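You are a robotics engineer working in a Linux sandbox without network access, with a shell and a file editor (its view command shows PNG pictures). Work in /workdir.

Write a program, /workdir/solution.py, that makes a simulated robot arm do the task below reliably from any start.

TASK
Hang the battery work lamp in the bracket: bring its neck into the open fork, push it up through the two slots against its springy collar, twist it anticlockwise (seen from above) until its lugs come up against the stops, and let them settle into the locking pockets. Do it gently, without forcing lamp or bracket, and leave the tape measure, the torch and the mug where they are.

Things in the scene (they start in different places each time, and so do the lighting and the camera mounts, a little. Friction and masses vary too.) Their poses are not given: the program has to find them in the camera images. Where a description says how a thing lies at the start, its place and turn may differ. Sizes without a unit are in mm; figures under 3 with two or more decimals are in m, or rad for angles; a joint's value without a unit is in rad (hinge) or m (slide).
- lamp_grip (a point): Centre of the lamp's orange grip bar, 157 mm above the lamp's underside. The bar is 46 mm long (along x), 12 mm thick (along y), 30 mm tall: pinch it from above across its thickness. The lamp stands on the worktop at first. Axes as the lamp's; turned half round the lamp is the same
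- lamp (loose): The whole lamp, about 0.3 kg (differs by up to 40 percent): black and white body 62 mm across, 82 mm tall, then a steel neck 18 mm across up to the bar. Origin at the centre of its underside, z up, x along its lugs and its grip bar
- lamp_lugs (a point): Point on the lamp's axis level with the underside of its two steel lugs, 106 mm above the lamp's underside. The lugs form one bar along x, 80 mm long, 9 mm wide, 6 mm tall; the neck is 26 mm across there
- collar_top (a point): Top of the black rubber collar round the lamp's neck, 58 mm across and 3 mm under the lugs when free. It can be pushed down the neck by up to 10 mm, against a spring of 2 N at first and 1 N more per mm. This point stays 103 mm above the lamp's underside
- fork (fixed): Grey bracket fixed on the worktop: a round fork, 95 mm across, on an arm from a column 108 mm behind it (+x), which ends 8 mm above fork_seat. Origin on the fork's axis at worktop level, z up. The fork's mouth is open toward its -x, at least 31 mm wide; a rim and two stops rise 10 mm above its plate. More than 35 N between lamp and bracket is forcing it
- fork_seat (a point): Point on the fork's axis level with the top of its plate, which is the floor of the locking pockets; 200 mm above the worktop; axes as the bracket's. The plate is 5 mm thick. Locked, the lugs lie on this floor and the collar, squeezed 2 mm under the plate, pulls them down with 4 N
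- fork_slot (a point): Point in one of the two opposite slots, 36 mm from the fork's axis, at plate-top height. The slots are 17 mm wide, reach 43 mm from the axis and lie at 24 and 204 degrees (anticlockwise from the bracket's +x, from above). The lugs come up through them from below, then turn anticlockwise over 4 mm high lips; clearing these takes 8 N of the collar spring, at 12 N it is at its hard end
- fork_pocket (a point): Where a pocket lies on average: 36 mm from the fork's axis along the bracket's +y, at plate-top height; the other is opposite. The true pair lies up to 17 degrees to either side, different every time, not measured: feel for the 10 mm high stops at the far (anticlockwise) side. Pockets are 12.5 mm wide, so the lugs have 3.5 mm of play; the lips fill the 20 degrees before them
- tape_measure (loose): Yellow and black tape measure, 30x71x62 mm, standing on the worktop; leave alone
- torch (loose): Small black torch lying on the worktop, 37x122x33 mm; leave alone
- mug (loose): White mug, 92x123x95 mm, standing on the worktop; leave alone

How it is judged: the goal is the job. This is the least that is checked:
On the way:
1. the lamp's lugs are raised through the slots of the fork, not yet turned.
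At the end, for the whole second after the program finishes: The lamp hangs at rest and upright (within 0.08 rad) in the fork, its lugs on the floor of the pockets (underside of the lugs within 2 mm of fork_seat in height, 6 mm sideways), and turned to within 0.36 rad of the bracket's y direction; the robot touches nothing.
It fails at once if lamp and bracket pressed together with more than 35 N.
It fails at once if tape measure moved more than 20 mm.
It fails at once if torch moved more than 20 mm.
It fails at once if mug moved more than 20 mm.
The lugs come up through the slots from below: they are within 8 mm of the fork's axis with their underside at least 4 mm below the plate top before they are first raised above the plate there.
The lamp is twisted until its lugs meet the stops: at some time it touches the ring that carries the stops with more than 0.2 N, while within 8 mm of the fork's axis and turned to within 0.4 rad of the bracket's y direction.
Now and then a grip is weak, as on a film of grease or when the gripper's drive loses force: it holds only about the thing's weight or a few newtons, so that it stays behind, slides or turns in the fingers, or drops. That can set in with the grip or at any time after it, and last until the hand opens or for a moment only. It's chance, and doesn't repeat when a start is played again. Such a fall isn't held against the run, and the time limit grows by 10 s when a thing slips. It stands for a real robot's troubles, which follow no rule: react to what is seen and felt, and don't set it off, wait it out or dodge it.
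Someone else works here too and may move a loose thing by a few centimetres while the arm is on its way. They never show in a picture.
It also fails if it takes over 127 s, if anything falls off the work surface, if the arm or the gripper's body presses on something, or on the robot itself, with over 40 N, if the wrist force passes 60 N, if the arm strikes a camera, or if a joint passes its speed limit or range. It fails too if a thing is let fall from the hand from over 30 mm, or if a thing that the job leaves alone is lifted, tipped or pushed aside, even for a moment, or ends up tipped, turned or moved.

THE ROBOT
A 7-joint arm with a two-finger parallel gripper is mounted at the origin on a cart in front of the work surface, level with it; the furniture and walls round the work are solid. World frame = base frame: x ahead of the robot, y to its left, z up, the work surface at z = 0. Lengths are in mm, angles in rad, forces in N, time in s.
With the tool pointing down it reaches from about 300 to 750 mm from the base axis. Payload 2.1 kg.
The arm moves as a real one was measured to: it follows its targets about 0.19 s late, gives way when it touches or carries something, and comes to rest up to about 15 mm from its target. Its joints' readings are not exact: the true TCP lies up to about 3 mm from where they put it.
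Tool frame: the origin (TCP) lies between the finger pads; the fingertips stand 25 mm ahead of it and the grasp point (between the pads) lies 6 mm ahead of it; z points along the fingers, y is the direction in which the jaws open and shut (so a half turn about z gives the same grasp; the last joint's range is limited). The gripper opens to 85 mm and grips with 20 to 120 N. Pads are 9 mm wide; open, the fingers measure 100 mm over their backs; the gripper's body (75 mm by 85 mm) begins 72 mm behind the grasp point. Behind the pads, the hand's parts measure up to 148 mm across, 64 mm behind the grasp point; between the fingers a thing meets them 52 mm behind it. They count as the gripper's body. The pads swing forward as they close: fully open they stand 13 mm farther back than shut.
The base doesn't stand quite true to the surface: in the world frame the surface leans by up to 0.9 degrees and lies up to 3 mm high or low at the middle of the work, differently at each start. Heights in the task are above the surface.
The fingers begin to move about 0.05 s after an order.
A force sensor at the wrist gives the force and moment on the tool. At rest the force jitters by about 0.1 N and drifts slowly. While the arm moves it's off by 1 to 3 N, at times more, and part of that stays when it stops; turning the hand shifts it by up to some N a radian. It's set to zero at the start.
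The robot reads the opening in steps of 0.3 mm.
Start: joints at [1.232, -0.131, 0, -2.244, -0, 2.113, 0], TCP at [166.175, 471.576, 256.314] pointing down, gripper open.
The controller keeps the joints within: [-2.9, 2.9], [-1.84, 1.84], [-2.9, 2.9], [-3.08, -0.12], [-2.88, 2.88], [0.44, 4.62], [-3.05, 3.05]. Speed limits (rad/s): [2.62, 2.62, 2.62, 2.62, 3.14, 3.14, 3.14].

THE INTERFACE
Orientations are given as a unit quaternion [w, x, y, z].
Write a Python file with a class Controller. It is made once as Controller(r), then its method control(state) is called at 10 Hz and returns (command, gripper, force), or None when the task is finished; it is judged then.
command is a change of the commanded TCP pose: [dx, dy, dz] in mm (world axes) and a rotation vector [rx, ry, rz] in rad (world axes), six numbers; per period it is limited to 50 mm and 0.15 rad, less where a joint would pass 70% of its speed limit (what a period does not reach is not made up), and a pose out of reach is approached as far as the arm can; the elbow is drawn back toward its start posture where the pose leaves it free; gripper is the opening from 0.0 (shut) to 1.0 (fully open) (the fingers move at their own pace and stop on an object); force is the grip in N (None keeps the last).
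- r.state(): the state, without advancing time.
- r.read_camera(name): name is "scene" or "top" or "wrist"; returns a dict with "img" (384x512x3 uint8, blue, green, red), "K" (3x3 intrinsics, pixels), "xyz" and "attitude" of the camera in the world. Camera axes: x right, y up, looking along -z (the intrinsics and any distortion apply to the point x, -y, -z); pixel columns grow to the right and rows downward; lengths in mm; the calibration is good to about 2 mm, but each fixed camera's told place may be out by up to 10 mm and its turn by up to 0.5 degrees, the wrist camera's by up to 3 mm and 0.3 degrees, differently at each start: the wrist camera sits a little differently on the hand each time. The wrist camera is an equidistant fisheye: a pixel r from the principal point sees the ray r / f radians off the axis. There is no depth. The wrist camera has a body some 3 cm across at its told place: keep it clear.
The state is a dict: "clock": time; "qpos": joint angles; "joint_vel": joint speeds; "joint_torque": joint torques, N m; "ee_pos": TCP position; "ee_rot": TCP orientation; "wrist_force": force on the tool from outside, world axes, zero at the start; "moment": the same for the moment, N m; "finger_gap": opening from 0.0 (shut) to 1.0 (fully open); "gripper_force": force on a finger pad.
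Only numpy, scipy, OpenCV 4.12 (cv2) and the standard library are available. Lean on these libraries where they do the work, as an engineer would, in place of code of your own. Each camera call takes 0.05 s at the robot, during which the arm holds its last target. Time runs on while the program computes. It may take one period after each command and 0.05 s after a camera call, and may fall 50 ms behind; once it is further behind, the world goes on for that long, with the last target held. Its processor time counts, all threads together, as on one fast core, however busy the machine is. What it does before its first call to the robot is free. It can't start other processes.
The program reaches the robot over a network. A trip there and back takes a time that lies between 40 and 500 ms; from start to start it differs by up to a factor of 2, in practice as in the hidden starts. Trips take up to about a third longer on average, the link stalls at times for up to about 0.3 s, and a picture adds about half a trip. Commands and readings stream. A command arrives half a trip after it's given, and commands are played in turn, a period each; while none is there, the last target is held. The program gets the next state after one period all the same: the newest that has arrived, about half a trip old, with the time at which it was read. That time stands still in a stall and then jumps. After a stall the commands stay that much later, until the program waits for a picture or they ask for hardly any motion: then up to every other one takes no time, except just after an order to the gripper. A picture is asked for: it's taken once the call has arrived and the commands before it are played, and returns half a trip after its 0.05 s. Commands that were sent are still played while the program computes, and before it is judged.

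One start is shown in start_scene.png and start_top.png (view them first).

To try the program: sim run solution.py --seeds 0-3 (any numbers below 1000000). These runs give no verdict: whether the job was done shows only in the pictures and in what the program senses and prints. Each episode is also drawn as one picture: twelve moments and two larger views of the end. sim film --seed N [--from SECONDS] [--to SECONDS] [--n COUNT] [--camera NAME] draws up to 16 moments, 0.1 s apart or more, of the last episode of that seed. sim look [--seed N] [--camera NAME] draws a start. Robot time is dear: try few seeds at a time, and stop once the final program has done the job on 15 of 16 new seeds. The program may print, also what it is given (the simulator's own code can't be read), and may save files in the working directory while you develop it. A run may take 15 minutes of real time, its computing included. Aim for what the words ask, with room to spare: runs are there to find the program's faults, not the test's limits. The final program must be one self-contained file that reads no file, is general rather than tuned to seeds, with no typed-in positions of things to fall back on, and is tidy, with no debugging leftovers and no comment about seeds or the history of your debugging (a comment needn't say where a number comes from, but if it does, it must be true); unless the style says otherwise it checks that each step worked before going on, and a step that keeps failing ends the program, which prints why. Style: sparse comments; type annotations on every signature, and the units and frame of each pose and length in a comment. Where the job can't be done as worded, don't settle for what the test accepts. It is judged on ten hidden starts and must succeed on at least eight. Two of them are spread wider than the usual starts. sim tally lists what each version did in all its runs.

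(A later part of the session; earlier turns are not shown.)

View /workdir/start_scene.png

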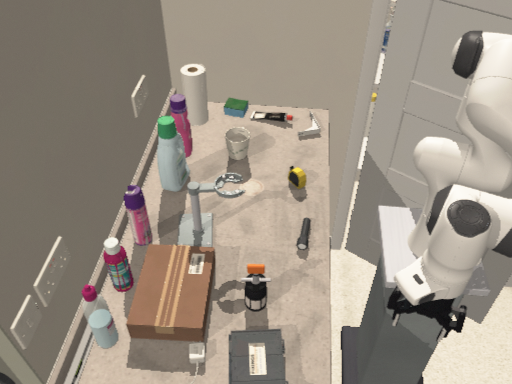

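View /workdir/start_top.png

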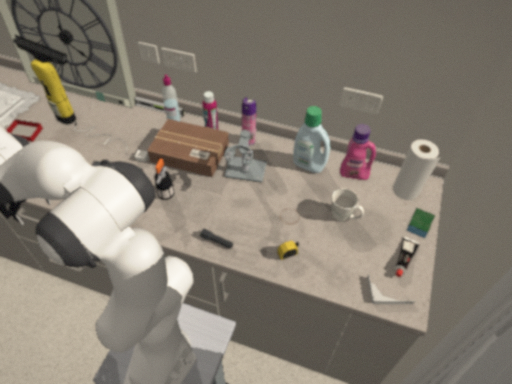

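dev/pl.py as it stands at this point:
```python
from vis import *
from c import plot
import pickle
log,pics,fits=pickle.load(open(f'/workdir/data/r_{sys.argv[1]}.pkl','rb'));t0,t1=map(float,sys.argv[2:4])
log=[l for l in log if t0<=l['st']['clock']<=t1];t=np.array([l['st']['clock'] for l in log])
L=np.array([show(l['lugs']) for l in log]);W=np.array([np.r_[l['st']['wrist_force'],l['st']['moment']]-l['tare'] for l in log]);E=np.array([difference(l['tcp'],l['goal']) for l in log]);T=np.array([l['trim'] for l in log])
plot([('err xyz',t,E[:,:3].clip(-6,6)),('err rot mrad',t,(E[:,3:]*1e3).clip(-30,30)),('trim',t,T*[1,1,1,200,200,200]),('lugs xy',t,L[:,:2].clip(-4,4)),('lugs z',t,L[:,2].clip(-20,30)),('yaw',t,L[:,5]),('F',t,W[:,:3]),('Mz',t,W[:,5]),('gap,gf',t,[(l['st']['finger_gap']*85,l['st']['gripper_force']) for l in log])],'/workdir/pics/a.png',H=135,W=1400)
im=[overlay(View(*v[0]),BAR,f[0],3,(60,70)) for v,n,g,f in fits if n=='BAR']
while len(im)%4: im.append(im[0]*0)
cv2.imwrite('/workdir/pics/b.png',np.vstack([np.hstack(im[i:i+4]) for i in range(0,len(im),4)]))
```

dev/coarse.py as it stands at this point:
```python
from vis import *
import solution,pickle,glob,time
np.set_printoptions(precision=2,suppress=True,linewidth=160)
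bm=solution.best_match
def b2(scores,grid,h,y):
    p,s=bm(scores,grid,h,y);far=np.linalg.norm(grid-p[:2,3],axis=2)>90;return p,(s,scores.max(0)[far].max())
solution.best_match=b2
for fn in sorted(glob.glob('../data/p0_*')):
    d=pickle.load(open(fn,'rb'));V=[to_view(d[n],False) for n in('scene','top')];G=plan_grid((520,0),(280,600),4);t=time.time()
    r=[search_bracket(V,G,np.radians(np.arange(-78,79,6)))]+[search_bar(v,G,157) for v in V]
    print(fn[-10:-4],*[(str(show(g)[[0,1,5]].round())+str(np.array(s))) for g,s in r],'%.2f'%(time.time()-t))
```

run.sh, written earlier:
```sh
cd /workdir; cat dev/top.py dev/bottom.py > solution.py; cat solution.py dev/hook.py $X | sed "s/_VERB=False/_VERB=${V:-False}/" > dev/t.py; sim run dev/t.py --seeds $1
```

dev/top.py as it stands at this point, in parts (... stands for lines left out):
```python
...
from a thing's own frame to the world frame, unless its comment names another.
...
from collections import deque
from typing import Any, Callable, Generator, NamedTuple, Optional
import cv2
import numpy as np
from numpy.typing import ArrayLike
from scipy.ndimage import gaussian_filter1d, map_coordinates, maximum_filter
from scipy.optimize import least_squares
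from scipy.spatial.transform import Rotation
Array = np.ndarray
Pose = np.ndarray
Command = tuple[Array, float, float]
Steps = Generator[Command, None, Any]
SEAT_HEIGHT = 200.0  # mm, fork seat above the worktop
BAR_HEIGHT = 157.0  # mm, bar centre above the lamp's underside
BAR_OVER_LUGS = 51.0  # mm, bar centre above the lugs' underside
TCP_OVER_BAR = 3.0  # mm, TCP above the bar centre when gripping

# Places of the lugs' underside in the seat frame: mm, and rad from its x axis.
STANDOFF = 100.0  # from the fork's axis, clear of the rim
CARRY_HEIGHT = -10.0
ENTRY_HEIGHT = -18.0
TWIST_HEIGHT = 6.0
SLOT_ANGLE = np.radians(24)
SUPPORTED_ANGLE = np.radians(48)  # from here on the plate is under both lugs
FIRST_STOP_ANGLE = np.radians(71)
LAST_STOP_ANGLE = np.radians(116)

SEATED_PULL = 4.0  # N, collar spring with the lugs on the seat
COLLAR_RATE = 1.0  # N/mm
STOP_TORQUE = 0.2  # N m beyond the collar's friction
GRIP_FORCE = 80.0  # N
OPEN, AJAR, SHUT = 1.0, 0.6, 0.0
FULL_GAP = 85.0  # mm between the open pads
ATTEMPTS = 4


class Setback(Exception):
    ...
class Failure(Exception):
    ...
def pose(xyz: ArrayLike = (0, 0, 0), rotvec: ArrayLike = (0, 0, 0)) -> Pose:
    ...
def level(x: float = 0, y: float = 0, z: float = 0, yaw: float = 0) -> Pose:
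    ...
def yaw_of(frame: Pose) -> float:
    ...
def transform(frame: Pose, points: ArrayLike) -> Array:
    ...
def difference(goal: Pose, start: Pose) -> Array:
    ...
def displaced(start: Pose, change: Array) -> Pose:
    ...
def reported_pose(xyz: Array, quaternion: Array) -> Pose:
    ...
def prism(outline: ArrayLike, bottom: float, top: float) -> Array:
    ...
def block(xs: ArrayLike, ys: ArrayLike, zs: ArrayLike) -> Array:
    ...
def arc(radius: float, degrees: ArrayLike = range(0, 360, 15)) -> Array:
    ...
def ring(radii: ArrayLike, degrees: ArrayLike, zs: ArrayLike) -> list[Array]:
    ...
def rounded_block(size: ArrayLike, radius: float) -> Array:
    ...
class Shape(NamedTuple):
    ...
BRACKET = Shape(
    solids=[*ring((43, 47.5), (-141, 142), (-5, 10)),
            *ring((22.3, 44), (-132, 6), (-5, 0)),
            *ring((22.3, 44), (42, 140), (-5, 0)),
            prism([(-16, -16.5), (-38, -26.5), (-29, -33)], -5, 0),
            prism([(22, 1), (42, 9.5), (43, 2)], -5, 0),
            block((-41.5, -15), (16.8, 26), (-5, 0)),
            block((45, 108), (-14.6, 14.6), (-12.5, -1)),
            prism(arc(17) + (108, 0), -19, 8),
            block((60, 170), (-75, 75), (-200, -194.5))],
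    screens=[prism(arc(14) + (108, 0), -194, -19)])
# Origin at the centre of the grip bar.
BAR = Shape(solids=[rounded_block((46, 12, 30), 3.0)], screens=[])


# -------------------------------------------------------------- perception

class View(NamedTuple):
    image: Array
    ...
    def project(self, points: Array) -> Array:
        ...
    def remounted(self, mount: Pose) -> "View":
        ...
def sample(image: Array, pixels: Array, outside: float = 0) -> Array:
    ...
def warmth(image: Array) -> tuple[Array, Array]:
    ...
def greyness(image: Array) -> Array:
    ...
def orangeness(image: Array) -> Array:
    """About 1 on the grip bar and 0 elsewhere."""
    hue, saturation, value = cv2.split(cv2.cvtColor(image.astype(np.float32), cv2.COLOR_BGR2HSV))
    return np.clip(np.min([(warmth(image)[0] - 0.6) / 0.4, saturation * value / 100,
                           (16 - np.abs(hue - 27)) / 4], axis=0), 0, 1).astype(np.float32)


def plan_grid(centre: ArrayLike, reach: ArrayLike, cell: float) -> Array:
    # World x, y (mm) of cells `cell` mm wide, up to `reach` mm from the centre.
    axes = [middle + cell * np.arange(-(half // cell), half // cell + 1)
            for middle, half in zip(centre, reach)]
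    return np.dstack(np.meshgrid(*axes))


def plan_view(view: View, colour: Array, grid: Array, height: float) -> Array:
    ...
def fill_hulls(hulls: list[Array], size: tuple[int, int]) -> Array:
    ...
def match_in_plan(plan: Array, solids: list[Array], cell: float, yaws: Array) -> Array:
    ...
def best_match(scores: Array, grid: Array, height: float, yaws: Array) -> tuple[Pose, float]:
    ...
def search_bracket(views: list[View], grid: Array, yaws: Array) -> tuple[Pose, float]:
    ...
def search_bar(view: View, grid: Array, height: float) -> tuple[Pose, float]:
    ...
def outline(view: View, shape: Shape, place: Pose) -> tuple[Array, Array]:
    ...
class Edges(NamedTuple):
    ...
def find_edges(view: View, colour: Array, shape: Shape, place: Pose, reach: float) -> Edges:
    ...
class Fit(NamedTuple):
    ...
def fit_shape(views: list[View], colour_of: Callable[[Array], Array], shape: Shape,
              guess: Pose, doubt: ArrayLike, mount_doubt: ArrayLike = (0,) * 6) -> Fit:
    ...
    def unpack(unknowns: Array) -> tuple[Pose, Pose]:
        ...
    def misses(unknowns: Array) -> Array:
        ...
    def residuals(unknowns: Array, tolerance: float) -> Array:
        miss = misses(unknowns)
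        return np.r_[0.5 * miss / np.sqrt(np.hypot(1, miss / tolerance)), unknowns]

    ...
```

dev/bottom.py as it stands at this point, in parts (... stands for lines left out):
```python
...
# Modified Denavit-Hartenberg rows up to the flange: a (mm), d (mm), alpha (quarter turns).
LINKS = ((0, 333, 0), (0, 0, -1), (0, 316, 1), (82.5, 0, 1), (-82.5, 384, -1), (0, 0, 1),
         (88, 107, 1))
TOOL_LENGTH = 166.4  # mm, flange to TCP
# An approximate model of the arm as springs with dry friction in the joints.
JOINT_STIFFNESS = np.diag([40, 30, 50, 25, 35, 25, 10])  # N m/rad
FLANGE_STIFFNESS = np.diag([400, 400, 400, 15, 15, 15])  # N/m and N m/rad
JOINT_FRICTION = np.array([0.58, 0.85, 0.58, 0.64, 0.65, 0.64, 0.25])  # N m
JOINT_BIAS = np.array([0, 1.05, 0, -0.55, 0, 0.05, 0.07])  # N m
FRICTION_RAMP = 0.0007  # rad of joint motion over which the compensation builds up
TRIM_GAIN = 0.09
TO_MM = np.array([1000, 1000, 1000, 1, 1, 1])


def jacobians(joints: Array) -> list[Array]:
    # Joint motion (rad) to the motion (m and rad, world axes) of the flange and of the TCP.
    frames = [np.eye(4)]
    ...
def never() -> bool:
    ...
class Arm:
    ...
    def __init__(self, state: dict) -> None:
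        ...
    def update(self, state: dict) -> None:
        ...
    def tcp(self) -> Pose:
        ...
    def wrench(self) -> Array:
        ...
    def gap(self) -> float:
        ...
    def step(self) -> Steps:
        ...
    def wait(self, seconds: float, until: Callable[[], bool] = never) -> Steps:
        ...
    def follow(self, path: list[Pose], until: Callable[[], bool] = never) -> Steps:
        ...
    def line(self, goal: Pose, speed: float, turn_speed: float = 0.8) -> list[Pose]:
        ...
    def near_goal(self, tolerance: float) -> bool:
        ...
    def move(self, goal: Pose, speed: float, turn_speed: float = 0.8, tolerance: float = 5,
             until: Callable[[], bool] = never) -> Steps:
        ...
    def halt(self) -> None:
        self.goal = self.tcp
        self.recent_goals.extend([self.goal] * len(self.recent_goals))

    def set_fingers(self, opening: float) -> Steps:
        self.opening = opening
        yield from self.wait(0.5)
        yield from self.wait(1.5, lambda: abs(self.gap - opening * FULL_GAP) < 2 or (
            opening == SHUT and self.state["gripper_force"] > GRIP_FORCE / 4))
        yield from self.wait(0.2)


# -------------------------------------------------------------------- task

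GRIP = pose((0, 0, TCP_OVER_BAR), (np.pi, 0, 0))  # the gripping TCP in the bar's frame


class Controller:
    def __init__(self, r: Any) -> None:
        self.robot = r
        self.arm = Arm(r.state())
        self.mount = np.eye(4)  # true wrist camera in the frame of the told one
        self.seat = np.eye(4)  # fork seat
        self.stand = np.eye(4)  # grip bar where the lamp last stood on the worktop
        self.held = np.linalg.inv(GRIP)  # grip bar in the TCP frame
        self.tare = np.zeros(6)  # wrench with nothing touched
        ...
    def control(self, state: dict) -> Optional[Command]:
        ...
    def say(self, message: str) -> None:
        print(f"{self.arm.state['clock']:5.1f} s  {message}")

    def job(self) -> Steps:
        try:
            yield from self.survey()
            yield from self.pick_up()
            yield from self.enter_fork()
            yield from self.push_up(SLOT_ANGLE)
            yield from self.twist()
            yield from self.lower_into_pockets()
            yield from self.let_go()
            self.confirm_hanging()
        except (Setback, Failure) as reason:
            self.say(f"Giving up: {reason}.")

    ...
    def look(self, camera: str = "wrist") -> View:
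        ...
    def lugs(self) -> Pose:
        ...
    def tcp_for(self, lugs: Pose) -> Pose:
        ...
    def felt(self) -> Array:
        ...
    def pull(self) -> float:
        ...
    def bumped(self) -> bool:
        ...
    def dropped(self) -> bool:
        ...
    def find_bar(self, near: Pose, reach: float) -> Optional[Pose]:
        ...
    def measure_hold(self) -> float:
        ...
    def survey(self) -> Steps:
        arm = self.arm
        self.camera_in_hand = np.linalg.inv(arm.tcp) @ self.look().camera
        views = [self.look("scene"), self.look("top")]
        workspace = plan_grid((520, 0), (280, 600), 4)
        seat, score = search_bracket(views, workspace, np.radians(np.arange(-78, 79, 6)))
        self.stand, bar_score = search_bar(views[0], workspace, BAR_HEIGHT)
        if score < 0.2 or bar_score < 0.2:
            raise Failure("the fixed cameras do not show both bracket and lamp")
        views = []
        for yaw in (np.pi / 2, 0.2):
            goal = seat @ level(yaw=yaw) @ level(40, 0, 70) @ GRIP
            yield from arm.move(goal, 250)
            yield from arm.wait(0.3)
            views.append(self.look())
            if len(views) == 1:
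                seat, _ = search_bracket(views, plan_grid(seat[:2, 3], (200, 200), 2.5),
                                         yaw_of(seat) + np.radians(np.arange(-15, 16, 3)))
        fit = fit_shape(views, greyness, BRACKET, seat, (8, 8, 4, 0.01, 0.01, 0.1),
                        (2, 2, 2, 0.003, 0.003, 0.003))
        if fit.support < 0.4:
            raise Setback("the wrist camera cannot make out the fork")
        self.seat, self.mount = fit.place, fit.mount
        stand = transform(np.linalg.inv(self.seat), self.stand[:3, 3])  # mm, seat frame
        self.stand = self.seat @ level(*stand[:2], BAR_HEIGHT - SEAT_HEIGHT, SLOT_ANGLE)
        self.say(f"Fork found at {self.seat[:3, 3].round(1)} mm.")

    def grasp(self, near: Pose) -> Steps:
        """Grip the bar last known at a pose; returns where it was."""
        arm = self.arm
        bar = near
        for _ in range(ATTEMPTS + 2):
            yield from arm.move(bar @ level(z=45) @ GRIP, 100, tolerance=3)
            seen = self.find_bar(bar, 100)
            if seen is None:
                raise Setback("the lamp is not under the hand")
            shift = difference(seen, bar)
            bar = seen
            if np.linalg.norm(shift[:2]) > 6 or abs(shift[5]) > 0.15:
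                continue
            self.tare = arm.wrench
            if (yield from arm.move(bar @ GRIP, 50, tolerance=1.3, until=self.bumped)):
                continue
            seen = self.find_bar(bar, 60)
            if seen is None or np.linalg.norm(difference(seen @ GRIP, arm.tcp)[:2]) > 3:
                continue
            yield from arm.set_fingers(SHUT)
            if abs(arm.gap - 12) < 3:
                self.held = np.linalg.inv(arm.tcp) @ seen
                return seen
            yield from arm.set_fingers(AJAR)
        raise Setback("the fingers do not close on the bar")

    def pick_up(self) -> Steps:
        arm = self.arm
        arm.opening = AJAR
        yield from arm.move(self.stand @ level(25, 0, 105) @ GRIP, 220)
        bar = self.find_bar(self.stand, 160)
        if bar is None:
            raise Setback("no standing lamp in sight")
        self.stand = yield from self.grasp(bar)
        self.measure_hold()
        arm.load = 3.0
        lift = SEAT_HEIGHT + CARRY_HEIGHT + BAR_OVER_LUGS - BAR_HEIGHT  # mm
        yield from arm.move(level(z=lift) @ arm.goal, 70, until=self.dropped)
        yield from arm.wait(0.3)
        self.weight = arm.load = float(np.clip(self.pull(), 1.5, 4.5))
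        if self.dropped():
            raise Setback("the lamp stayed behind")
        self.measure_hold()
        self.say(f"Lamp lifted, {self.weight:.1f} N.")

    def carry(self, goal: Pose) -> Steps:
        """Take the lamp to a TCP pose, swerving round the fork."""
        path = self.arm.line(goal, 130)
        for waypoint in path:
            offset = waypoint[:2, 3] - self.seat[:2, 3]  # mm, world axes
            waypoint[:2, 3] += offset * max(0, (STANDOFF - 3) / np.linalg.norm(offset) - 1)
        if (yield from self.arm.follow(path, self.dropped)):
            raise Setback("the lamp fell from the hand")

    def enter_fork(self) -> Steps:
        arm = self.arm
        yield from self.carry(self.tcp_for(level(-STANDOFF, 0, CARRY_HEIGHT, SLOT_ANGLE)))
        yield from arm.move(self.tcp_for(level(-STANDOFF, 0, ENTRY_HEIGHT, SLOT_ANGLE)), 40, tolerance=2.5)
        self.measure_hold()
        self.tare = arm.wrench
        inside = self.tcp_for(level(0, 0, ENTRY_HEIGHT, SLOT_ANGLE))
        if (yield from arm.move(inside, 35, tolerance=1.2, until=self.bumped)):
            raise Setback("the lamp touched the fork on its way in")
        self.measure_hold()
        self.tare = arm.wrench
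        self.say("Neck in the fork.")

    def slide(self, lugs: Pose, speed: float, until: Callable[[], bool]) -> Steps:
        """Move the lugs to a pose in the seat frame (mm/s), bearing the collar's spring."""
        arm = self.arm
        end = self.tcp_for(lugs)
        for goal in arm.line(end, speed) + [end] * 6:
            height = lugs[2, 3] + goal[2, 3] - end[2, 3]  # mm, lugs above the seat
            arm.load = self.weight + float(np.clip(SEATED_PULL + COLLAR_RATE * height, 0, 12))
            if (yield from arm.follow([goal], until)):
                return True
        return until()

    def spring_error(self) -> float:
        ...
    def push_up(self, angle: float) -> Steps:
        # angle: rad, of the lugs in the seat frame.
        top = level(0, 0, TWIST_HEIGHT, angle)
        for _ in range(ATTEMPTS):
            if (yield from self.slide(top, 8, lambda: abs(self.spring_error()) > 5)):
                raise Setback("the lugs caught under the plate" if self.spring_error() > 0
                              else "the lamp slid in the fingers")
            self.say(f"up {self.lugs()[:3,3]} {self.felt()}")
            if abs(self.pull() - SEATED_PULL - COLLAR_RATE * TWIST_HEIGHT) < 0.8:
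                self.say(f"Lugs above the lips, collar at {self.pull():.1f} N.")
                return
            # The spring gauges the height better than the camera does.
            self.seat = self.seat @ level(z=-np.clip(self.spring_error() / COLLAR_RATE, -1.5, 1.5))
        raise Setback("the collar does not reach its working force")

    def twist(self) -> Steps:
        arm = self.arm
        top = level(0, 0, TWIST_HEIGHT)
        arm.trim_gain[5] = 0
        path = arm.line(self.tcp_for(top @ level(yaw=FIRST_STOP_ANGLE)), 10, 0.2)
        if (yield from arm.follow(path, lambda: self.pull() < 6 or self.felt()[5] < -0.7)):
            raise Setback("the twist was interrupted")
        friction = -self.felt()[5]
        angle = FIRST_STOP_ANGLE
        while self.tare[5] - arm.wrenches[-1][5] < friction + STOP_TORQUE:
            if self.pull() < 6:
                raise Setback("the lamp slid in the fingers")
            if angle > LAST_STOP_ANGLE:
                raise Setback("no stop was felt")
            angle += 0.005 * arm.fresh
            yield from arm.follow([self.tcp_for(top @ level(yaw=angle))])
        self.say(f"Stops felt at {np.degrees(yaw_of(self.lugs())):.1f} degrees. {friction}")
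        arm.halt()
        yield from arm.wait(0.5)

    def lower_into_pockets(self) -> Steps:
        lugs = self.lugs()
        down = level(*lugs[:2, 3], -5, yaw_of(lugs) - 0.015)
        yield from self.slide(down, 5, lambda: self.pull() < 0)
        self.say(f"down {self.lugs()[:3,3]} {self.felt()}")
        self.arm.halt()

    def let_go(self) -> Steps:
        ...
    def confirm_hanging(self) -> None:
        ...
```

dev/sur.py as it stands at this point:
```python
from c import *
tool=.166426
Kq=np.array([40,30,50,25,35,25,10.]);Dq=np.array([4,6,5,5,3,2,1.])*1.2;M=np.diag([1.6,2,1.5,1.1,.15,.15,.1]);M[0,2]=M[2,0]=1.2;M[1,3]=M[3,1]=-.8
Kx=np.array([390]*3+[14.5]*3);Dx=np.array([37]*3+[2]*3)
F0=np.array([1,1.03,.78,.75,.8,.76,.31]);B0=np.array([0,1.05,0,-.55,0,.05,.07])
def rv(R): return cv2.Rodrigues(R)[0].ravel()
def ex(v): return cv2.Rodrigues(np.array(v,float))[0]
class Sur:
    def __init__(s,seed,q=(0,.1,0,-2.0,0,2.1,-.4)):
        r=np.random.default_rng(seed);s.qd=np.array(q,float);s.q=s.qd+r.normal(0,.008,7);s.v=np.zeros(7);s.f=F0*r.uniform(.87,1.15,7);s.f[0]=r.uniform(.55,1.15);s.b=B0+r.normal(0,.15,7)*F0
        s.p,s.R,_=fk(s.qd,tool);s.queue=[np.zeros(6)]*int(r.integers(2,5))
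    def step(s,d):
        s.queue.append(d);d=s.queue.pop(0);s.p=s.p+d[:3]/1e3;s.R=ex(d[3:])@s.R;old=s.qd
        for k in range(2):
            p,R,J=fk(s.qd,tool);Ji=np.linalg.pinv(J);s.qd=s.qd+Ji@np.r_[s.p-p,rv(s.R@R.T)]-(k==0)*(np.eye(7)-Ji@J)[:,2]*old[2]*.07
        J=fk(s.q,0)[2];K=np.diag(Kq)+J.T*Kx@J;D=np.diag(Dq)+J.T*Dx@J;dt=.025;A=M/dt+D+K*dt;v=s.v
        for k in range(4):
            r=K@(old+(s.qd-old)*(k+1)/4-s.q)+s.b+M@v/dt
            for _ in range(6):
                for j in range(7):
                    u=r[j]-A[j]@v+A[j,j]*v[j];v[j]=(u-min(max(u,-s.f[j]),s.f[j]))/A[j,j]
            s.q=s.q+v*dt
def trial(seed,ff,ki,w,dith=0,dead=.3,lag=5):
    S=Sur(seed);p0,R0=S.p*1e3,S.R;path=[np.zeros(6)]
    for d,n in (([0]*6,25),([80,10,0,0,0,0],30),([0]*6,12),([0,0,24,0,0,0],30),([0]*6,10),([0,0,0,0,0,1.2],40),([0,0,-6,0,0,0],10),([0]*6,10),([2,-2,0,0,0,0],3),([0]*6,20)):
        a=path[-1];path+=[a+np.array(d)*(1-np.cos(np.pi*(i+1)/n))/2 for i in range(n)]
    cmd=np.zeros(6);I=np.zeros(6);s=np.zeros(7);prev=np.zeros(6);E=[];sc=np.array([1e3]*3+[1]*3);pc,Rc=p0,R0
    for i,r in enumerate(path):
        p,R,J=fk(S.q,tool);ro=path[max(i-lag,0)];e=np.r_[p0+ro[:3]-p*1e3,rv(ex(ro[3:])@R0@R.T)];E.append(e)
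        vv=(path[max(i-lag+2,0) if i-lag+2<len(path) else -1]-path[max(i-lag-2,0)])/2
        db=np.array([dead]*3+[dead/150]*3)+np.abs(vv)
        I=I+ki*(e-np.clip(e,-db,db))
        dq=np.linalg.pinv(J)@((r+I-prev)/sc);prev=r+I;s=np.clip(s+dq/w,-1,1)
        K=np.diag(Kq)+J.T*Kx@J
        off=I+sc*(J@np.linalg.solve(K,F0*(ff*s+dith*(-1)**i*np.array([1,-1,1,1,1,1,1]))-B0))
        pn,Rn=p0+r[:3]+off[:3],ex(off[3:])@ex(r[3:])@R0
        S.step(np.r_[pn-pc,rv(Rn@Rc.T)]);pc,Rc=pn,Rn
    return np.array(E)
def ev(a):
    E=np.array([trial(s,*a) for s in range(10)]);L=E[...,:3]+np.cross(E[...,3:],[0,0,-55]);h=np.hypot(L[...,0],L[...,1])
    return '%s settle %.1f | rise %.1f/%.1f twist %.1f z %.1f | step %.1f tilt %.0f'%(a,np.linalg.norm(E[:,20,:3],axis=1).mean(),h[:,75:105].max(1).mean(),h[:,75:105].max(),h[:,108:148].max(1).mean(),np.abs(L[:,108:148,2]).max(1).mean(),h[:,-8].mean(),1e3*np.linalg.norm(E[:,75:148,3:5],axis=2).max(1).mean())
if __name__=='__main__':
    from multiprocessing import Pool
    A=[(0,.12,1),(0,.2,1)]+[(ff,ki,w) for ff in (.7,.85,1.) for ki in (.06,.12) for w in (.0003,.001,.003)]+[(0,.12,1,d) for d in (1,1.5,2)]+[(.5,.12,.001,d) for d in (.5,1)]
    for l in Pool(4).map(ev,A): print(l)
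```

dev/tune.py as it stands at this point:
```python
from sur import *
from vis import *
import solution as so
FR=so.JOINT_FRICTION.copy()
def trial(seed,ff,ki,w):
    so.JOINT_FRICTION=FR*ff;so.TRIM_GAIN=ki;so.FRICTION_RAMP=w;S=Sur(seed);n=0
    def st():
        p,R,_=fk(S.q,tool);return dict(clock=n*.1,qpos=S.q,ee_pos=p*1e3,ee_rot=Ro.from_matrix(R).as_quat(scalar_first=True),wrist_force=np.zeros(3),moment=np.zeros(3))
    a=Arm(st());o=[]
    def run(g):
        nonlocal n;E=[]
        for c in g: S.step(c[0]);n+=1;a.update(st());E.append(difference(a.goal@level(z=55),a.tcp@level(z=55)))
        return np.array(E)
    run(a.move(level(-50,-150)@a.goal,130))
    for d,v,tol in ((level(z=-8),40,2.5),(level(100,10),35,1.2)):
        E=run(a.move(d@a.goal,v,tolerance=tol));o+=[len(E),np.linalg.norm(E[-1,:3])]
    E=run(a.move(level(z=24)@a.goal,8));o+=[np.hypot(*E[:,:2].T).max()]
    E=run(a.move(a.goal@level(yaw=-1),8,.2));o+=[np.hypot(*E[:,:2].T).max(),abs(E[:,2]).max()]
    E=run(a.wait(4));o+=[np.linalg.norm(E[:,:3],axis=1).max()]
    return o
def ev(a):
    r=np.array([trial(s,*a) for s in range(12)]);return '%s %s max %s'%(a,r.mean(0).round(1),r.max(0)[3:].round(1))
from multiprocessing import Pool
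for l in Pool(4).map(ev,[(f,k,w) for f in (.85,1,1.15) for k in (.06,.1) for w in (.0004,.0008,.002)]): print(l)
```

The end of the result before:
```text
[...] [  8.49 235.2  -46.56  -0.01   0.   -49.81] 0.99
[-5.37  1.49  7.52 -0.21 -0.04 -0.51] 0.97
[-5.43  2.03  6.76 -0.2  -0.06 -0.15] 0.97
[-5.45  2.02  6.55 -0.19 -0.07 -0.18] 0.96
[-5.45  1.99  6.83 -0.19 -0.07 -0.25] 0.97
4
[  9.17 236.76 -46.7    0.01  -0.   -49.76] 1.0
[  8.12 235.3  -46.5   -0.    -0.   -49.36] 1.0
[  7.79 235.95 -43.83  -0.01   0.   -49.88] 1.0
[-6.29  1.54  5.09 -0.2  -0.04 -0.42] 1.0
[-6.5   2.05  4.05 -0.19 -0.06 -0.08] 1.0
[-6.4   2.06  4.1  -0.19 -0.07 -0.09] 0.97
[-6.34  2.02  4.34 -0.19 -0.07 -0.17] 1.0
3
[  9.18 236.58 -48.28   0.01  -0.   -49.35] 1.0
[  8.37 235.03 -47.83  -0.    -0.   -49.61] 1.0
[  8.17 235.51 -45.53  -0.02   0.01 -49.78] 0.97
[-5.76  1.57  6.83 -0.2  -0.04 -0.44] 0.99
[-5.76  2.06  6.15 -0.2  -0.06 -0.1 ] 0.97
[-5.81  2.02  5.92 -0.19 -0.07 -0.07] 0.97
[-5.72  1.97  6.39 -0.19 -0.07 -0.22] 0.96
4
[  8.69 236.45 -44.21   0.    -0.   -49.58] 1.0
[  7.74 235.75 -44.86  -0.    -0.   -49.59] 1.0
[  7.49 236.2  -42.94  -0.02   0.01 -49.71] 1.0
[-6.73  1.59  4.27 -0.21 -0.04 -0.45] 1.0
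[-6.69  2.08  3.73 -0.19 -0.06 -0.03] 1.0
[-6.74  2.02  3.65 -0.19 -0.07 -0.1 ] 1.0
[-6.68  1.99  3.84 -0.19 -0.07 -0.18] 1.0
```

```bash
cd /workdir/dev; sed -i 's/r.normal(0,.008,7)/r.normal(0,.002,7)/' sur.py; sed -i 's/for f in (.85,1,1.15) for k in (.06,.1) for w in (.0004,.0008,.002)/for f in (1,1.1) for k in (.06,.09) for w in (.0008,)/' tune.py; OMP_NUM_THREADS=1 python3 tune.py
python3 - <<'E'
s=open('top.py').read()
a=s.index('    hue, saturation');b=s.index('def plan_grid')
s=s[:a]+'''    hue = cv2.cvtColor(image.astype(np.float32), cv2.COLOR_BGR2HSV)[..., 0]
    core = (np.abs(hue - 27) < 14) & (warmth(image)[0] > 0.72) & (image[..., 2] > 60)
    # A linear measure keeps the edge in place whatever lies behind it.
    strength = np.clip((image[..., 2] - 1.4 * image[..., 0]) / 130, 0, 1.5)
    return (strength * cv2.dilate(np.uint8(core), None)).astype(np.float32)


'''+s[b:]
s=s.replace("(46, 12, 30), 3.0","(46, 12, 30), 4.2").replace("GRIP_FORCE = 80.0","GRIP_FORCE = 55.0").replace("TWIST_HEIGHT = 6.0","TWIST_HEIGHT = 6.3").replace("np.radians(48)","np.radians(40)")
s=s.replace("STOP_TORQUE","TWIST_PULL = SEATED_PULL + COLLAR_RATE * TWIST_HEIGHT\nSTOP_TORQUE")
s=s.replace("np.r_[0.5 * miss /","np.r_[miss /")
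open('top.py','w').write(s)
s=open('bottom.py').read()
s=s.replace("FRICTION_RAMP = 0.0007","FRICTION_RAMP = 0.0008").replace("TRIM_GAIN = 0.09","TRIM_GAIN = 0.08").replace("[0.58, 0.85, 0.58, 0.64, 0.65, 0.64, 0.25]","[0.58, 0.9, 0.58, 0.67, 0.67, 0.67, 0.26]")
open('arm.py','w').write(s[:s.index('# -------------------------------------------------------------------- task')])
E
cat > bottom.py <<'E'
# -------------------------------------------------------------------- task

GRIP = pose((0, 0, TCP_OVER_BAR), (np.pi, 0, 0))  # the gripping TCP in the bar's frame


class Controller:
    def __init__(self, r: Any) -> None:
        self.robot = r
        self.arm = Arm(r.state())
        self.camera_in_hand = np.eye(4)  # told wrist camera in the TCP frame
        self.mount = np.eye(4)  # true wrist camera in the frame of the told one
        self.seat = np.eye(4)  # fork seat
        self.stand = np.eye(4)  # grip bar where the lamp last stood on the worktop
        self.hanging: Optional[Pose] = None  # grip bar while the lamp is left in the fork
        self.held = np.linalg.inv(GRIP)  # grip bar in the TCP frame
        self.tare = np.zeros(6)  # wrench with nothing touched
        self.weight = 3.0  # N
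        self.steps = self.job()

    def control(self, state: dict) -> Optional[Command]:
        self.arm.update(state)
        return next(self.steps, None)

    def say(self, message: str) -> None:
        print(f"{self.arm.state['clock']:5.1f} s  {message}")

    def job(self) -> Steps:
        try:
            yield from self.survey()
            for _ in range(ATTEMPTS):
                try:
                    yield from self.hang_lamp()
                    return
                except Setback as reason:
                    self.say(f"Setback: {reason}.")
                yield from self.recover()
            raise Failure(f"{ATTEMPTS} attempts went wrong")
        except Failure as reason:
            self.say(f"Giving up: {reason}.")

    def hang_lamp(self) -> Steps:
        if self.hanging is None:
            yield from self.pick_up()
            yield from self.enter_fork()
            yield from self.push_up(SLOT_ANGLE)
        else:
            yield from self.grasp(self.hanging)
            self.tare[2] -= self.weight
            yield from self.push_up(yaw_of(self.lugs()))
        yield from self.twist()
        yield from self.lower_into_pockets()
        yield from self.let_go()
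        self.confirm_hanging()

    # Sensing

    def look(self, camera: str = "wrist") -> View:
        shot = self.robot.read_camera(camera)
        told = reported_pose(shot["xyz"], shot["attitude"]) @ pose(rotvec=(np.pi, 0, 0))
        view = View(shot["img"], shot["K"], told, fisheye=camera == "wrist")
        return view.remounted(self.mount) if view.fisheye else view

    def lugs(self) -> Pose:
        # The held lamp's lugs in the seat frame.
        return np.linalg.inv(self.seat) @ self.arm.tcp @ self.held @ level(z=-BAR_OVER_LUGS)

    def tcp_for(self, lugs: Pose) -> Pose:
        # The TCP pose that puts the held lamp's lugs at a pose in the seat frame.
        return self.seat @ lugs @ level(z=BAR_OVER_LUGS) @ np.linalg.inv(self.held)

    def felt(self) -> Array:
        return self.arm.wrench - self.tare

    def pull(self) -> float:
        return -self.felt()[2]

    def spring_error(self) -> float:
        # N of pull beyond what the collar should give at the lugs' present height.
        return self.pull() - collar_pull(self.lugs()[2, 3])

    def bumped(self) -> bool:
        return np.linalg.norm(self.felt()[:3]) > 6

    def dropped(self) -> bool:
        return self.arm.gap < 8

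    def grip_failing(self) -> bool:
        return self.dropped() or self.arm.state["gripper_force"] < GRIP_FORCE / 4

    def find_bar(self, near: Pose, reach: float, height_doubt: float = 1.5) -> Optional[Pose]:
        """The upright bar within `reach` mm of a pose and about as high (doubt in mm)."""
        view = self.look()
        rough, score = search_bar(view, plan_grid(near[:2, 3], (reach, reach), 2), near[2, 3])
        if score < 0.3:
            return None
        rough, near = np.linalg.inv(self.seat) @ (rough, near)  # seat frame
        yaw = yaw_of(near) + (yaw_of(rough) - yaw_of(near) + np.pi / 2) % np.pi - np.pi / 2
        guess = self.seat @ level(*rough[:2, 3], near[2, 3], yaw)
        fit = fit_shape([view], orangeness, BAR, guess, (10, 10, height_doubt, 0.003, 0.003, 0.2))
        return fit.place if fit.support > 0.6 else None

    def measure_hold(self) -> float:
        """Find the bar in the fingers; returns how far (mm) it has shifted there."""
        view = self.look()._replace(camera=self.camera_in_hand @ self.mount)
        for slid in (0, 12, 24):  # mm along the fingers
            fit = fit_shape([view], orangeness, BAR, level(z=slid) @ self.held,
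                            (5, 3, 6, 0.003, 0.003, 0.03))
            if fit.support > 0.8:
                shift = np.linalg.norm(difference(fit.place, self.held)[:3])
                self.held = fit.place
                return float(shift)
        return np.inf

    def check_hold(self) -> None:
        if self.grip_failing() or self.measure_hold() > 3:
            raise Setback("the lamp slipped in the fingers")

    # Motions

    def carry(self, goal: Pose, until: Callable[[], bool]) -> Steps:
        """Take the lamp to a TCP pose, swerving round the fork."""
        path = self.arm.line(goal, 130)
        for waypoint in path:
            offset = (waypoint @ self.held)[:2, 3] - self.seat[:2, 3]  # mm, world axes
            waypoint[:2, 3] += offset * max(0, (STANDOFF - 3) / np.linalg.norm(offset) - 1)
        return (yield from self.arm.follow(path, until))

    def slide(self, lugs: Pose, speed: float, until: Callable[[], bool]) -> Steps:
        """Move the lugs to a pose in the seat frame (mm/s), bearing the collar's spring."""
        arm = self.arm
        end = self.tcp_for(lugs)
        for goal in arm.line(end, speed, 0.2) + [end] * 6:
            arm.load = self.weight + collar_pull(lugs[2, 3] + goal[2, 3] - end[2, 3])
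            if (yield from arm.follow([goal], until)):
                return True
        return until()

    def release(self) -> Steps:
        arm = self.arm
        arm.halt()
        arm.load = 0
        yield from arm.wait(0.3)
        yield from arm.set_fingers(AJAR)
        if arm.gap < 30:
            raise Failure("the fingers do not open")
        yield from arm.move(arm.goal @ level(z=-50), 70)

    # Steps

    def survey(self) -> Steps:
        arm = self.arm
        self.camera_in_hand = np.linalg.inv(arm.tcp) @ self.look().camera
        views = [self.look("scene"), self.look("top")]
        workspace = plan_grid((520, 0), (280, 600), 4)
        seat, score = search_bracket(views, workspace, np.radians(np.arange(-78, 79, 6)))
        self.stand, bar_score = search_bar(views[0], workspace, BAR_HEIGHT)
        if score < 0.2 or bar_score < 0.2:
            raise Failure("the fixed cameras do not show both bracket and lamp")
        views = []
        for yaw in (np.pi / 2, 0.2):
            goal = seat @ level(yaw=yaw) @ level(40, 0, 70) @ GRIP
            yield from arm.move(goal, 250)
            yield from arm.wait(0.3)
            views.append(self.look())
            if len(views) == 1:
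                seat, _ = search_bracket(views, plan_grid(seat[:2, 3], (200, 200), 2.5),
                                         yaw_of(seat) + np.radians(np.arange(-15, 16, 3)))
        fit = fit_shape(views, greyness, BRACKET, seat, (8, 8, 4, 0.01, 0.01, 0.1),
                        (2, 2, 2, 0.003, 0.003, 0.003))
        if fit.support < 0.4:
            raise Failure("the wrist camera cannot make out the fork")
        self.seat, self.mount = fit.place, fit.mount
        stand = transform(np.linalg.inv(self.seat), self.stand[:3, 3])  # mm, seat frame
        self.stand = self.seat @ level(*stand[:2], BAR_HEIGHT - SEAT_HEIGHT, SLOT_ANGLE)
        self.say(f"Fork found at {self.seat[:3, 3].round(1)} mm.")

    def grasp(self, bar: Pose) -> Steps:
        """Grip the bar last seen at a pose; returns where it was."""
        arm = self.arm
        for _ in range(ATTEMPTS):
            yield from arm.move(bar @ level(z=45) @ GRIP, 100, tolerance=3)
            seen = self.find_bar(bar, 100)
            if seen is None:
                raise Setback("the lamp is not under the hand")
            shift = difference(seen, bar)
            bar = seen
            if np.linalg.norm(shift[:2]) > 6 or abs(shift[5]) > 0.15:
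                continue
            self.tare = arm.wrench
            if (yield from arm.move(bar @ GRIP, 50, tolerance=1.5, until=self.bumped)):
                continue
            seen = self.find_bar(bar, 60)
            if seen is None or np.linalg.norm(difference(seen @ GRIP, arm.tcp)[:2]) > 4:
                continue
            self.tare = arm.wrench
            yield from arm.set_fingers(SHUT)
            self.held = np.linalg.inv(arm.tcp) @ seen
            if abs(arm.gap - 12) < 3 and self.measure_hold() < 8:
                return seen
            yield from arm.set_fingers(AJAR)
        raise Setback("the fingers do not close on the bar")

    def pick_up(self) -> Steps:
        arm = self.arm
        arm.opening = AJAR
        yield from arm.move(self.stand @ level(25, 0, 105) @ GRIP, 220)
        bar = self.find_bar(self.stand, 160)
        if bar is None:
            raise Failure("no standing lamp in sight")
        self.stand = yield from self.grasp(bar)
        arm.load = self.weight
        lifted = level(z=CARRY_HEIGHT - self.lugs()[2, 3]) @ arm.goal
        yield from arm.move(lifted, 60, until=self.grip_failing)
        self.check_hold()
        self.weight = arm.load = float(np.clip(self.pull(), 1.5, 4.5))
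        self.tare = arm.wrench
        self.say(f"Lamp lifted, {self.weight:.1f} N.")

    def enter_fork(self) -> Steps:
        def trouble() -> bool:
            return self.bumped() or self.grip_failing()

        arm = self.arm
        if (yield from self.carry(self.tcp_for(level(-STANDOFF, 0, CARRY_HEIGHT, SLOT_ANGLE)), trouble)):
            raise Setback("the lamp slipped or touched something while carried")
        for x, tolerance in ((-STANDOFF, 2.5), (0, 1.2)):  # mm, seat frame
            goal = self.tcp_for(level(x, 0, ENTRY_HEIGHT, SLOT_ANGLE))
            if (yield from arm.move(goal, 40, tolerance=tolerance, until=trouble)):
                raise Setback("the lamp slipped or touched the fork on its way in")
            self.check_hold()
            self.tare = arm.wrench
        self.say("Neck in the fork.")

    def push_up(self, angle: float) -> Steps:
        # angle: rad, of the lugs in the seat frame.
        for height in (2, TWIST_HEIGHT, TWIST_HEIGHT, TWIST_HEIGHT):  # mm above the seat
            if (yield from self.slide(level(0, 0, height, angle), 9,
                                      lambda: abs(self.spring_error()) > 5)):
                raise Setback("the lugs caught under the plate" if self.spring_error() > 0
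                              else "the lamp slid in the fingers")
            self.say(f"up {self.lugs()[:3,3]} {self.felt()} {self.spring_error():.1f}") #DBG
            raised = -1 < self.pull() - TWIST_PULL < 1.5
            # The spring gauges the lamp's height better than the camera does.
            self.held = self.held @ level(z=0.8 * self.spring_error() / COLLAR_RATE)
            if raised:
                self.say(f"Lugs above the lips, collar at {self.pull():.1f} N.")
                return
        raise Setback("the collar does not reach its working force")

    def twist(self) -> Steps:
        arm = self.arm
        angle = start = yaw_of(self.lugs())  # rad, seat frame
        torques: deque[float] = deque(maxlen=12)
        arm.trim_gain[5] = 0
        while angle < LAST_STOP_ANGLE:
            if self.pull() < TWIST_PULL - 3.5 or self.grip_failing():
                raise Setback("the lamp slid in the fingers during the twist")
            if arm.fresh:
                torques.append(self.tare[5] - arm.wrenches[-1][5])
                friction = np.median(torques) if angle > start + 0.15 else COLLAR_FRICTION
                if torques[-1] > friction + STOP_TORQUE:
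                    break
                angle += np.clip((FIRST_STOP_ANGLE - angle) / 4, 0.005, 0.02)
            yield from arm.follow([self.tcp_for(level(0, 0, TWIST_HEIGHT, angle))])
        else:
            raise Setback("no stop was felt")
        reached = yaw_of(self.lugs())
        if reached < FIRST_STOP_ANGLE:
            raise Setback("the lugs met something before the stops")
        self.say(f"Stops felt at {np.degrees(reached):.1f} degrees.")
        arm.halt()
        yield from arm.wait(0.6)

    def lower_into_pockets(self) -> Steps:
        lugs = self.lugs()
        down = level(*lugs[:2, 3], -4, yaw_of(lugs) - 0.015)
        landed = yield from self.slide(down, 5, lambda: self.pull() < 0)
        self.say(f"down {self.lugs()[:3,3]} {self.felt()}") #DBG
        if not landed or self.lugs()[2, 3] > 1.8:
            raise Setback("the lugs did not settle into the pockets")

    def let_go(self) -> Steps:
        self.hanging = self.arm.tcp @ self.held
        yield from self.release()

    def confirm_hanging(self) -> None:
        bar = self.find_bar(self.hanging, 40, height_doubt=6)
        if bar is None:
            raise Setback("the lamp is not in the fork")
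        lugs = np.linalg.inv(self.seat) @ bar @ level(z=-BAR_OVER_LUGS)  # seat frame
        self.say(f"The lamp hangs with its lugs at {lugs[:3, 3].round(1)} mm from the seat, "
                 f"turned {np.degrees(yaw_of(lugs)):.1f} degrees.")

    def recover(self) -> Steps:
        """Leave the lamp resting in the fork or on the worktop, with the hand open above it."""
        arm = self.arm
        arm.halt()
        arm.load = self.weight if arm.opening == SHUT and not self.dropped() else 0
        yield from arm.wait(0.5)
        holding = arm.opening == SHUT and not self.dropped()
        if holding:
            self.measure_hold()
        lugs = self.lugs()
        self.say(f"rec {holding} {lugs[:3,3]} {self.held[:3,3]} {self.felt()}") #DBG
        self.hanging = None
        off_axis = np.linalg.norm(lugs[:2, 3])  # mm
        if off_axis < 10 and yaw_of(lugs) > SUPPORTED_ANGLE:
            if holding:
                yield from self.slide(level(*lugs[:2, 3], -4, yaw_of(lugs) - 0.02), 5, lambda: self.pull() < 0)
            self.hanging = self.seat @ level(0, 0, BAR_OVER_LUGS + 2, yaw_of(lugs))
        elif holding:
            if off_axis < 10:
                yield from self.slide(level(0, 0, lugs[2, 3], SLOT_ANGLE), 10, self.dropped)
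                yield from self.slide(level(0, 0, ENTRY_HEIGHT, SLOT_ANGLE), 15, self.dropped)
            if off_axis < STANDOFF - 10:
                yield from arm.move(self.tcp_for(level(-STANDOFF, 0, ENTRY_HEIGHT, SLOT_ANGLE)), 60, until=self.dropped)
            yield from self.set_down()
        yield from self.release()

    def set_down(self) -> Steps:
        arm = self.arm
        standing = self.stand @ np.linalg.inv(self.held)  # TCP pose
        yield from self.carry(level(z=arm.goal[2, 3] - standing[2, 3]) @ standing, self.dropped)
        self.measure_hold()
        standing = self.stand @ np.linalg.inv(self.held)
        yield from arm.move(level(z=6) @ standing, 70, until=self.dropped)
        self.tare = arm.wrench
        yield from arm.move(level(z=-6) @ standing, 10, until=lambda: self.dropped() or self.pull() < -self.weight / 2)
E
python3 - <<'E'
s=open('arm.py').read()
s=s.replace("        self.goal = self.tcp\n        self.recent","        self.goal = self.tcp\n        self.trim_gain[:] = TRIM_GAIN\n        self.recent")
open('arm.py','w').write(s)
s=open('bottom.py').read()
s=s.replace('''

class Controller:''','''

def collar_pull(height: float) -> float:
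    # N, with the lugs `height` mm above the seat.
    return float(np.clip(SEATED_PULL + COLLAR_RATE * height, 0, 12))


class Controller:''')
open('bottom.py','w').write(s)
s=open('top.py').read()
s=s.replace("STOP_TORQUE","COLLAR_FRICTION = 0.25  # N m, assumed until it has been felt\nSTOP_TORQUE")
open('top.py','w').write(s)
E
sed -i 's#dev/top.py dev/bottom.py#dev/top.py dev/arm.py dev/bottom.py#' run.sh; V=True bash run.sh 1; python3 pl.py 468242 10 130; OMP_NUM_THREADS=1 python3 coarse.py | cut -c1-7,36-
```

View /workdir/pics/a.png

```text
(1, 0.06, 0.0008) [ 9.8  1.9 35.9  1.   1.1  1.2  1.2  1. ] max [1.2 1.8 1.8 1.7 1.7]
(1, 0.09, 0.0008) [ 9.5  2.  36.9  1.1  1.1  1.2  1.1  0.7] max [1.3 2.  1.7 1.7 1.2]
(1.1, 0.06, 0.0008) [ 9.6  1.8 35.2  0.9  0.9  1.4  0.8  1. ] max [1.3 1.7 1.8 1.4 1.5]
(1.1, 0.09, 0.0008) [ 9.5  1.8 36.2  1.1  1.1  1.5  0.7  0.7] max [1.3 2.1 1.8 1.3 1.2]
seed 1: ran (115.09 s, 0.38 s of it while the program computed)
  peaks (forces smoothed over 0.04 s; joint_speed as a share of its limit): {'wrist_N': 1.58, 'joint_speed': 0.33}
  printed:
    id 468242
         fit [-2.78 -2.01  0.71 -0.19 -0.19 -0.79] 0.92 [ 0.82 -1.42 -0.17  0.09  0.03  0.  ]
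      7.5 s  Fork found at [536.9  -8.6 200.7] mm.
         fit [-0.8  -0.2   0.16 -0.03  0.    0.38] 1.00 
         fit [-4.92 -0.55 -0.38 -0.01 -0.    0.53] 1.00 
         fit [-7.05 -0.52  0.3  -0.01 -0.    0.86] 1.00 
         fit [-2.7  -0.51 -0.04 -0.   -0.    0.5 ] 1.00 
         fit [-6.99 -0.38  0.2   0.   -0.    0.81] 1.00 
         fit [-2.75 -0.47 -0.09 -0.   -0.    0.51] 1.00 
         fit [-7.08 -0.44  0.49  0.   -0.    0.77] 1.00 
         fit [-2.71 -0.45 -0.15 -0.   -0.    0.4 ] 1.00 
         fit [-6.95 -0.39  0.3  -0.01 -0.    0.68] 1.00 
     31.1 s  Setback: the fingers do not close on the bar.
     31.6 s  rec False [  8.35 236.38 -94.58] [ 0.28 -0.19  2.86] [-0.36 -0.29  0.21 -0.01 -0.   -0.01]
         fit [-1.78 -0.91  0.18 -0.02  0.    0.2 ] 1.00 
         fit [-4.96 -0.71 -0.29 -0.   -0.    0.35] 1.00 
         fit [-7.06 -0.45  0.3  -0.   -0.    0.91] 1.00 
         fit [-2.7  -0.45 -0.1  -0.   -0.    0.39] 1.00 
         fit [-7.11 -0.4   0.49 -0.01  0.    0.54] 1.00 
         fit [-2.74 -0.51 -0.14 -0.01 -0.    0.39] 1.00 
         fit [-7.04 -0.4   0.35 -0.01 -0.    0.76] 1.00 
         fit [-2.66 -0.5  -0.11 -0.   -0.    0.55] 1.00 
         fit [-7.11 -0.47  0.6  -0.07  0.    0.43] 1.00 
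     57.5 s  Setback: the fingers do not close on the bar.
     58.0 s  rec False [  8.83 236.91 -94.26] [-0.   -0.17  2.72] [ 0.39  0.21 -0.18 -0.    0.    0.  ]
         fit [-0.01 -1.07  0.16 -0.02  0.    0.14] 1.00 
         fit [-4.97 -0.7  -0.29 -0.01 -0.    0.27] 1.00 
         fit [-7.08 -0.49  0.32 -0.04 -0.    0.64] 1.00 
         fit [-2.75 -0.47 -0.15 -0.   -0.    0.29] 1.00 
         fit [-7.01 -0.45  0.28 -0.   -0.    0.63] 1.00 
         fit [-2.71 -0.48 -0.21 -0.   -0.    0.4 ] 1.00 
         fit [-7.04 -0.46  0.61 -0.    0.    0.71] 1.00 
         fit [-2.74 -0.55  0.05 -0.   -0.    0.61] 1.00 
         fit [-6.99 -0.45  0.39 -0.07 -0.    0.36] 1.00 
     83.8 s  Setback: the fingers do not close on the bar.
     84.3 s  rec False [  9.77 237.57 -94.08] [ 0.14 -0.26  2.7 ] [-0.14 -0.2  -0.32 -0.01  0.    0.  ]
         fit [ 0.04 -0.25  0.08 -0.02  0.    0.16] 1.00 
         fit [-5.01 -0.72 -0.31 -0.   -0.    0.38] 1.00 
         fit [-6.94 -0.4   0.18 -0.   -0.    0.75] 1.00 
         fit [-2.78 -0.45 -0.12 -0.   -0.    0.36] 1.00 
         fit [-6.98 -0.38  0.28 -0.01 -0.    0.7 ] 1.00 
         fit [-2.69 -0.49 -0.04 -0.   -0.    0.31] 1.00 
         fit [-7.03 -0.4   0.49 -0.01  0.    0.65] 1.00 
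         fit [-4.36  0.41 -0.21 -0.   -0.    0.55] 1.00 
         fit [-7.09 -0.42  0.46 -0.07 -0.    0.34] 1.00 
    110.7 s  Setback: the fingers do not close on the bar.
    111.2 s  rec False [ 10.13 238.23 -94.38] [-0.28 -0.22  2.75] [ 0.1  -0.2   0.25 -0.    0.01 -0.01]
    113.6 s  Giving up: 4 attempts went wrong.
seed 1 drawn, picture: /workdir/pics/film_21_1.png
1 run
412451 [424. 256. 160.][0.66 0.  ] [448. 268.  20.][0.45 0.  ] 0.67
412666 [576. 172.  50.][0.77 0.  ] [592. 184.  50.][0.61 0.  ] 0.64
415367 [372. 256.  50.][0.8 0. ] [ 240. -600.    0.][0. 0.] 0.56
422970 [484. 248. 130.][0.89 0.  ] [480. 248. 140.][0.61 0.  ] 0.63
426652 6] [552. 184.  30.][0.84 0.  ] [580. 180.  20.][0.78 0.  ] 0.61
429399  ] [416. 172. 170.][0.63 0.  ] [412. 184.  10.][0.66 0.  ] 0.61
432080 5] [408. 172.  20.][0.66 0.  ] [408. 184.  20.][0.65 0.  ] 0.62
434539 [472. 208.  50.][0.73 0.  ] [480. 216.  40.][0.64 0.  ] 0.65
436043 7] [540. 280.  50.][0.74 0.  ] [572. 292.  50.][0.79 0.  ] 0.57
439605 [548. 268.  50.][0.76 0.  ] [560. 284.  40.][0.77 0.  ] 0.65
441647 9] [556. 272.  10.][0.66 0.  ] [580. 272.  10.][0.64 0.  ] 0.61
444873 [576.  92.  60.][0.81 0.  ] [572. 104.  60.][0.69 0.  ] 0.61
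448555 [620.  56.  60.][0.55 0.  ] [636.  60.  40.][0.35 0.  ] 0.57
457299 [524. 176.  30.][0.65 0.  ] [528. 188.  20.][0.63 0.  ] 0.59
467291 7] [536. 100. 140.][0.67 0.  ] [532. 116. 150.][0.46 0.  ] 0.52
468242 [592. 232. 120.][0.86 0.  ] [588. 240. 120.][0.61 0.  ] 0.55
```

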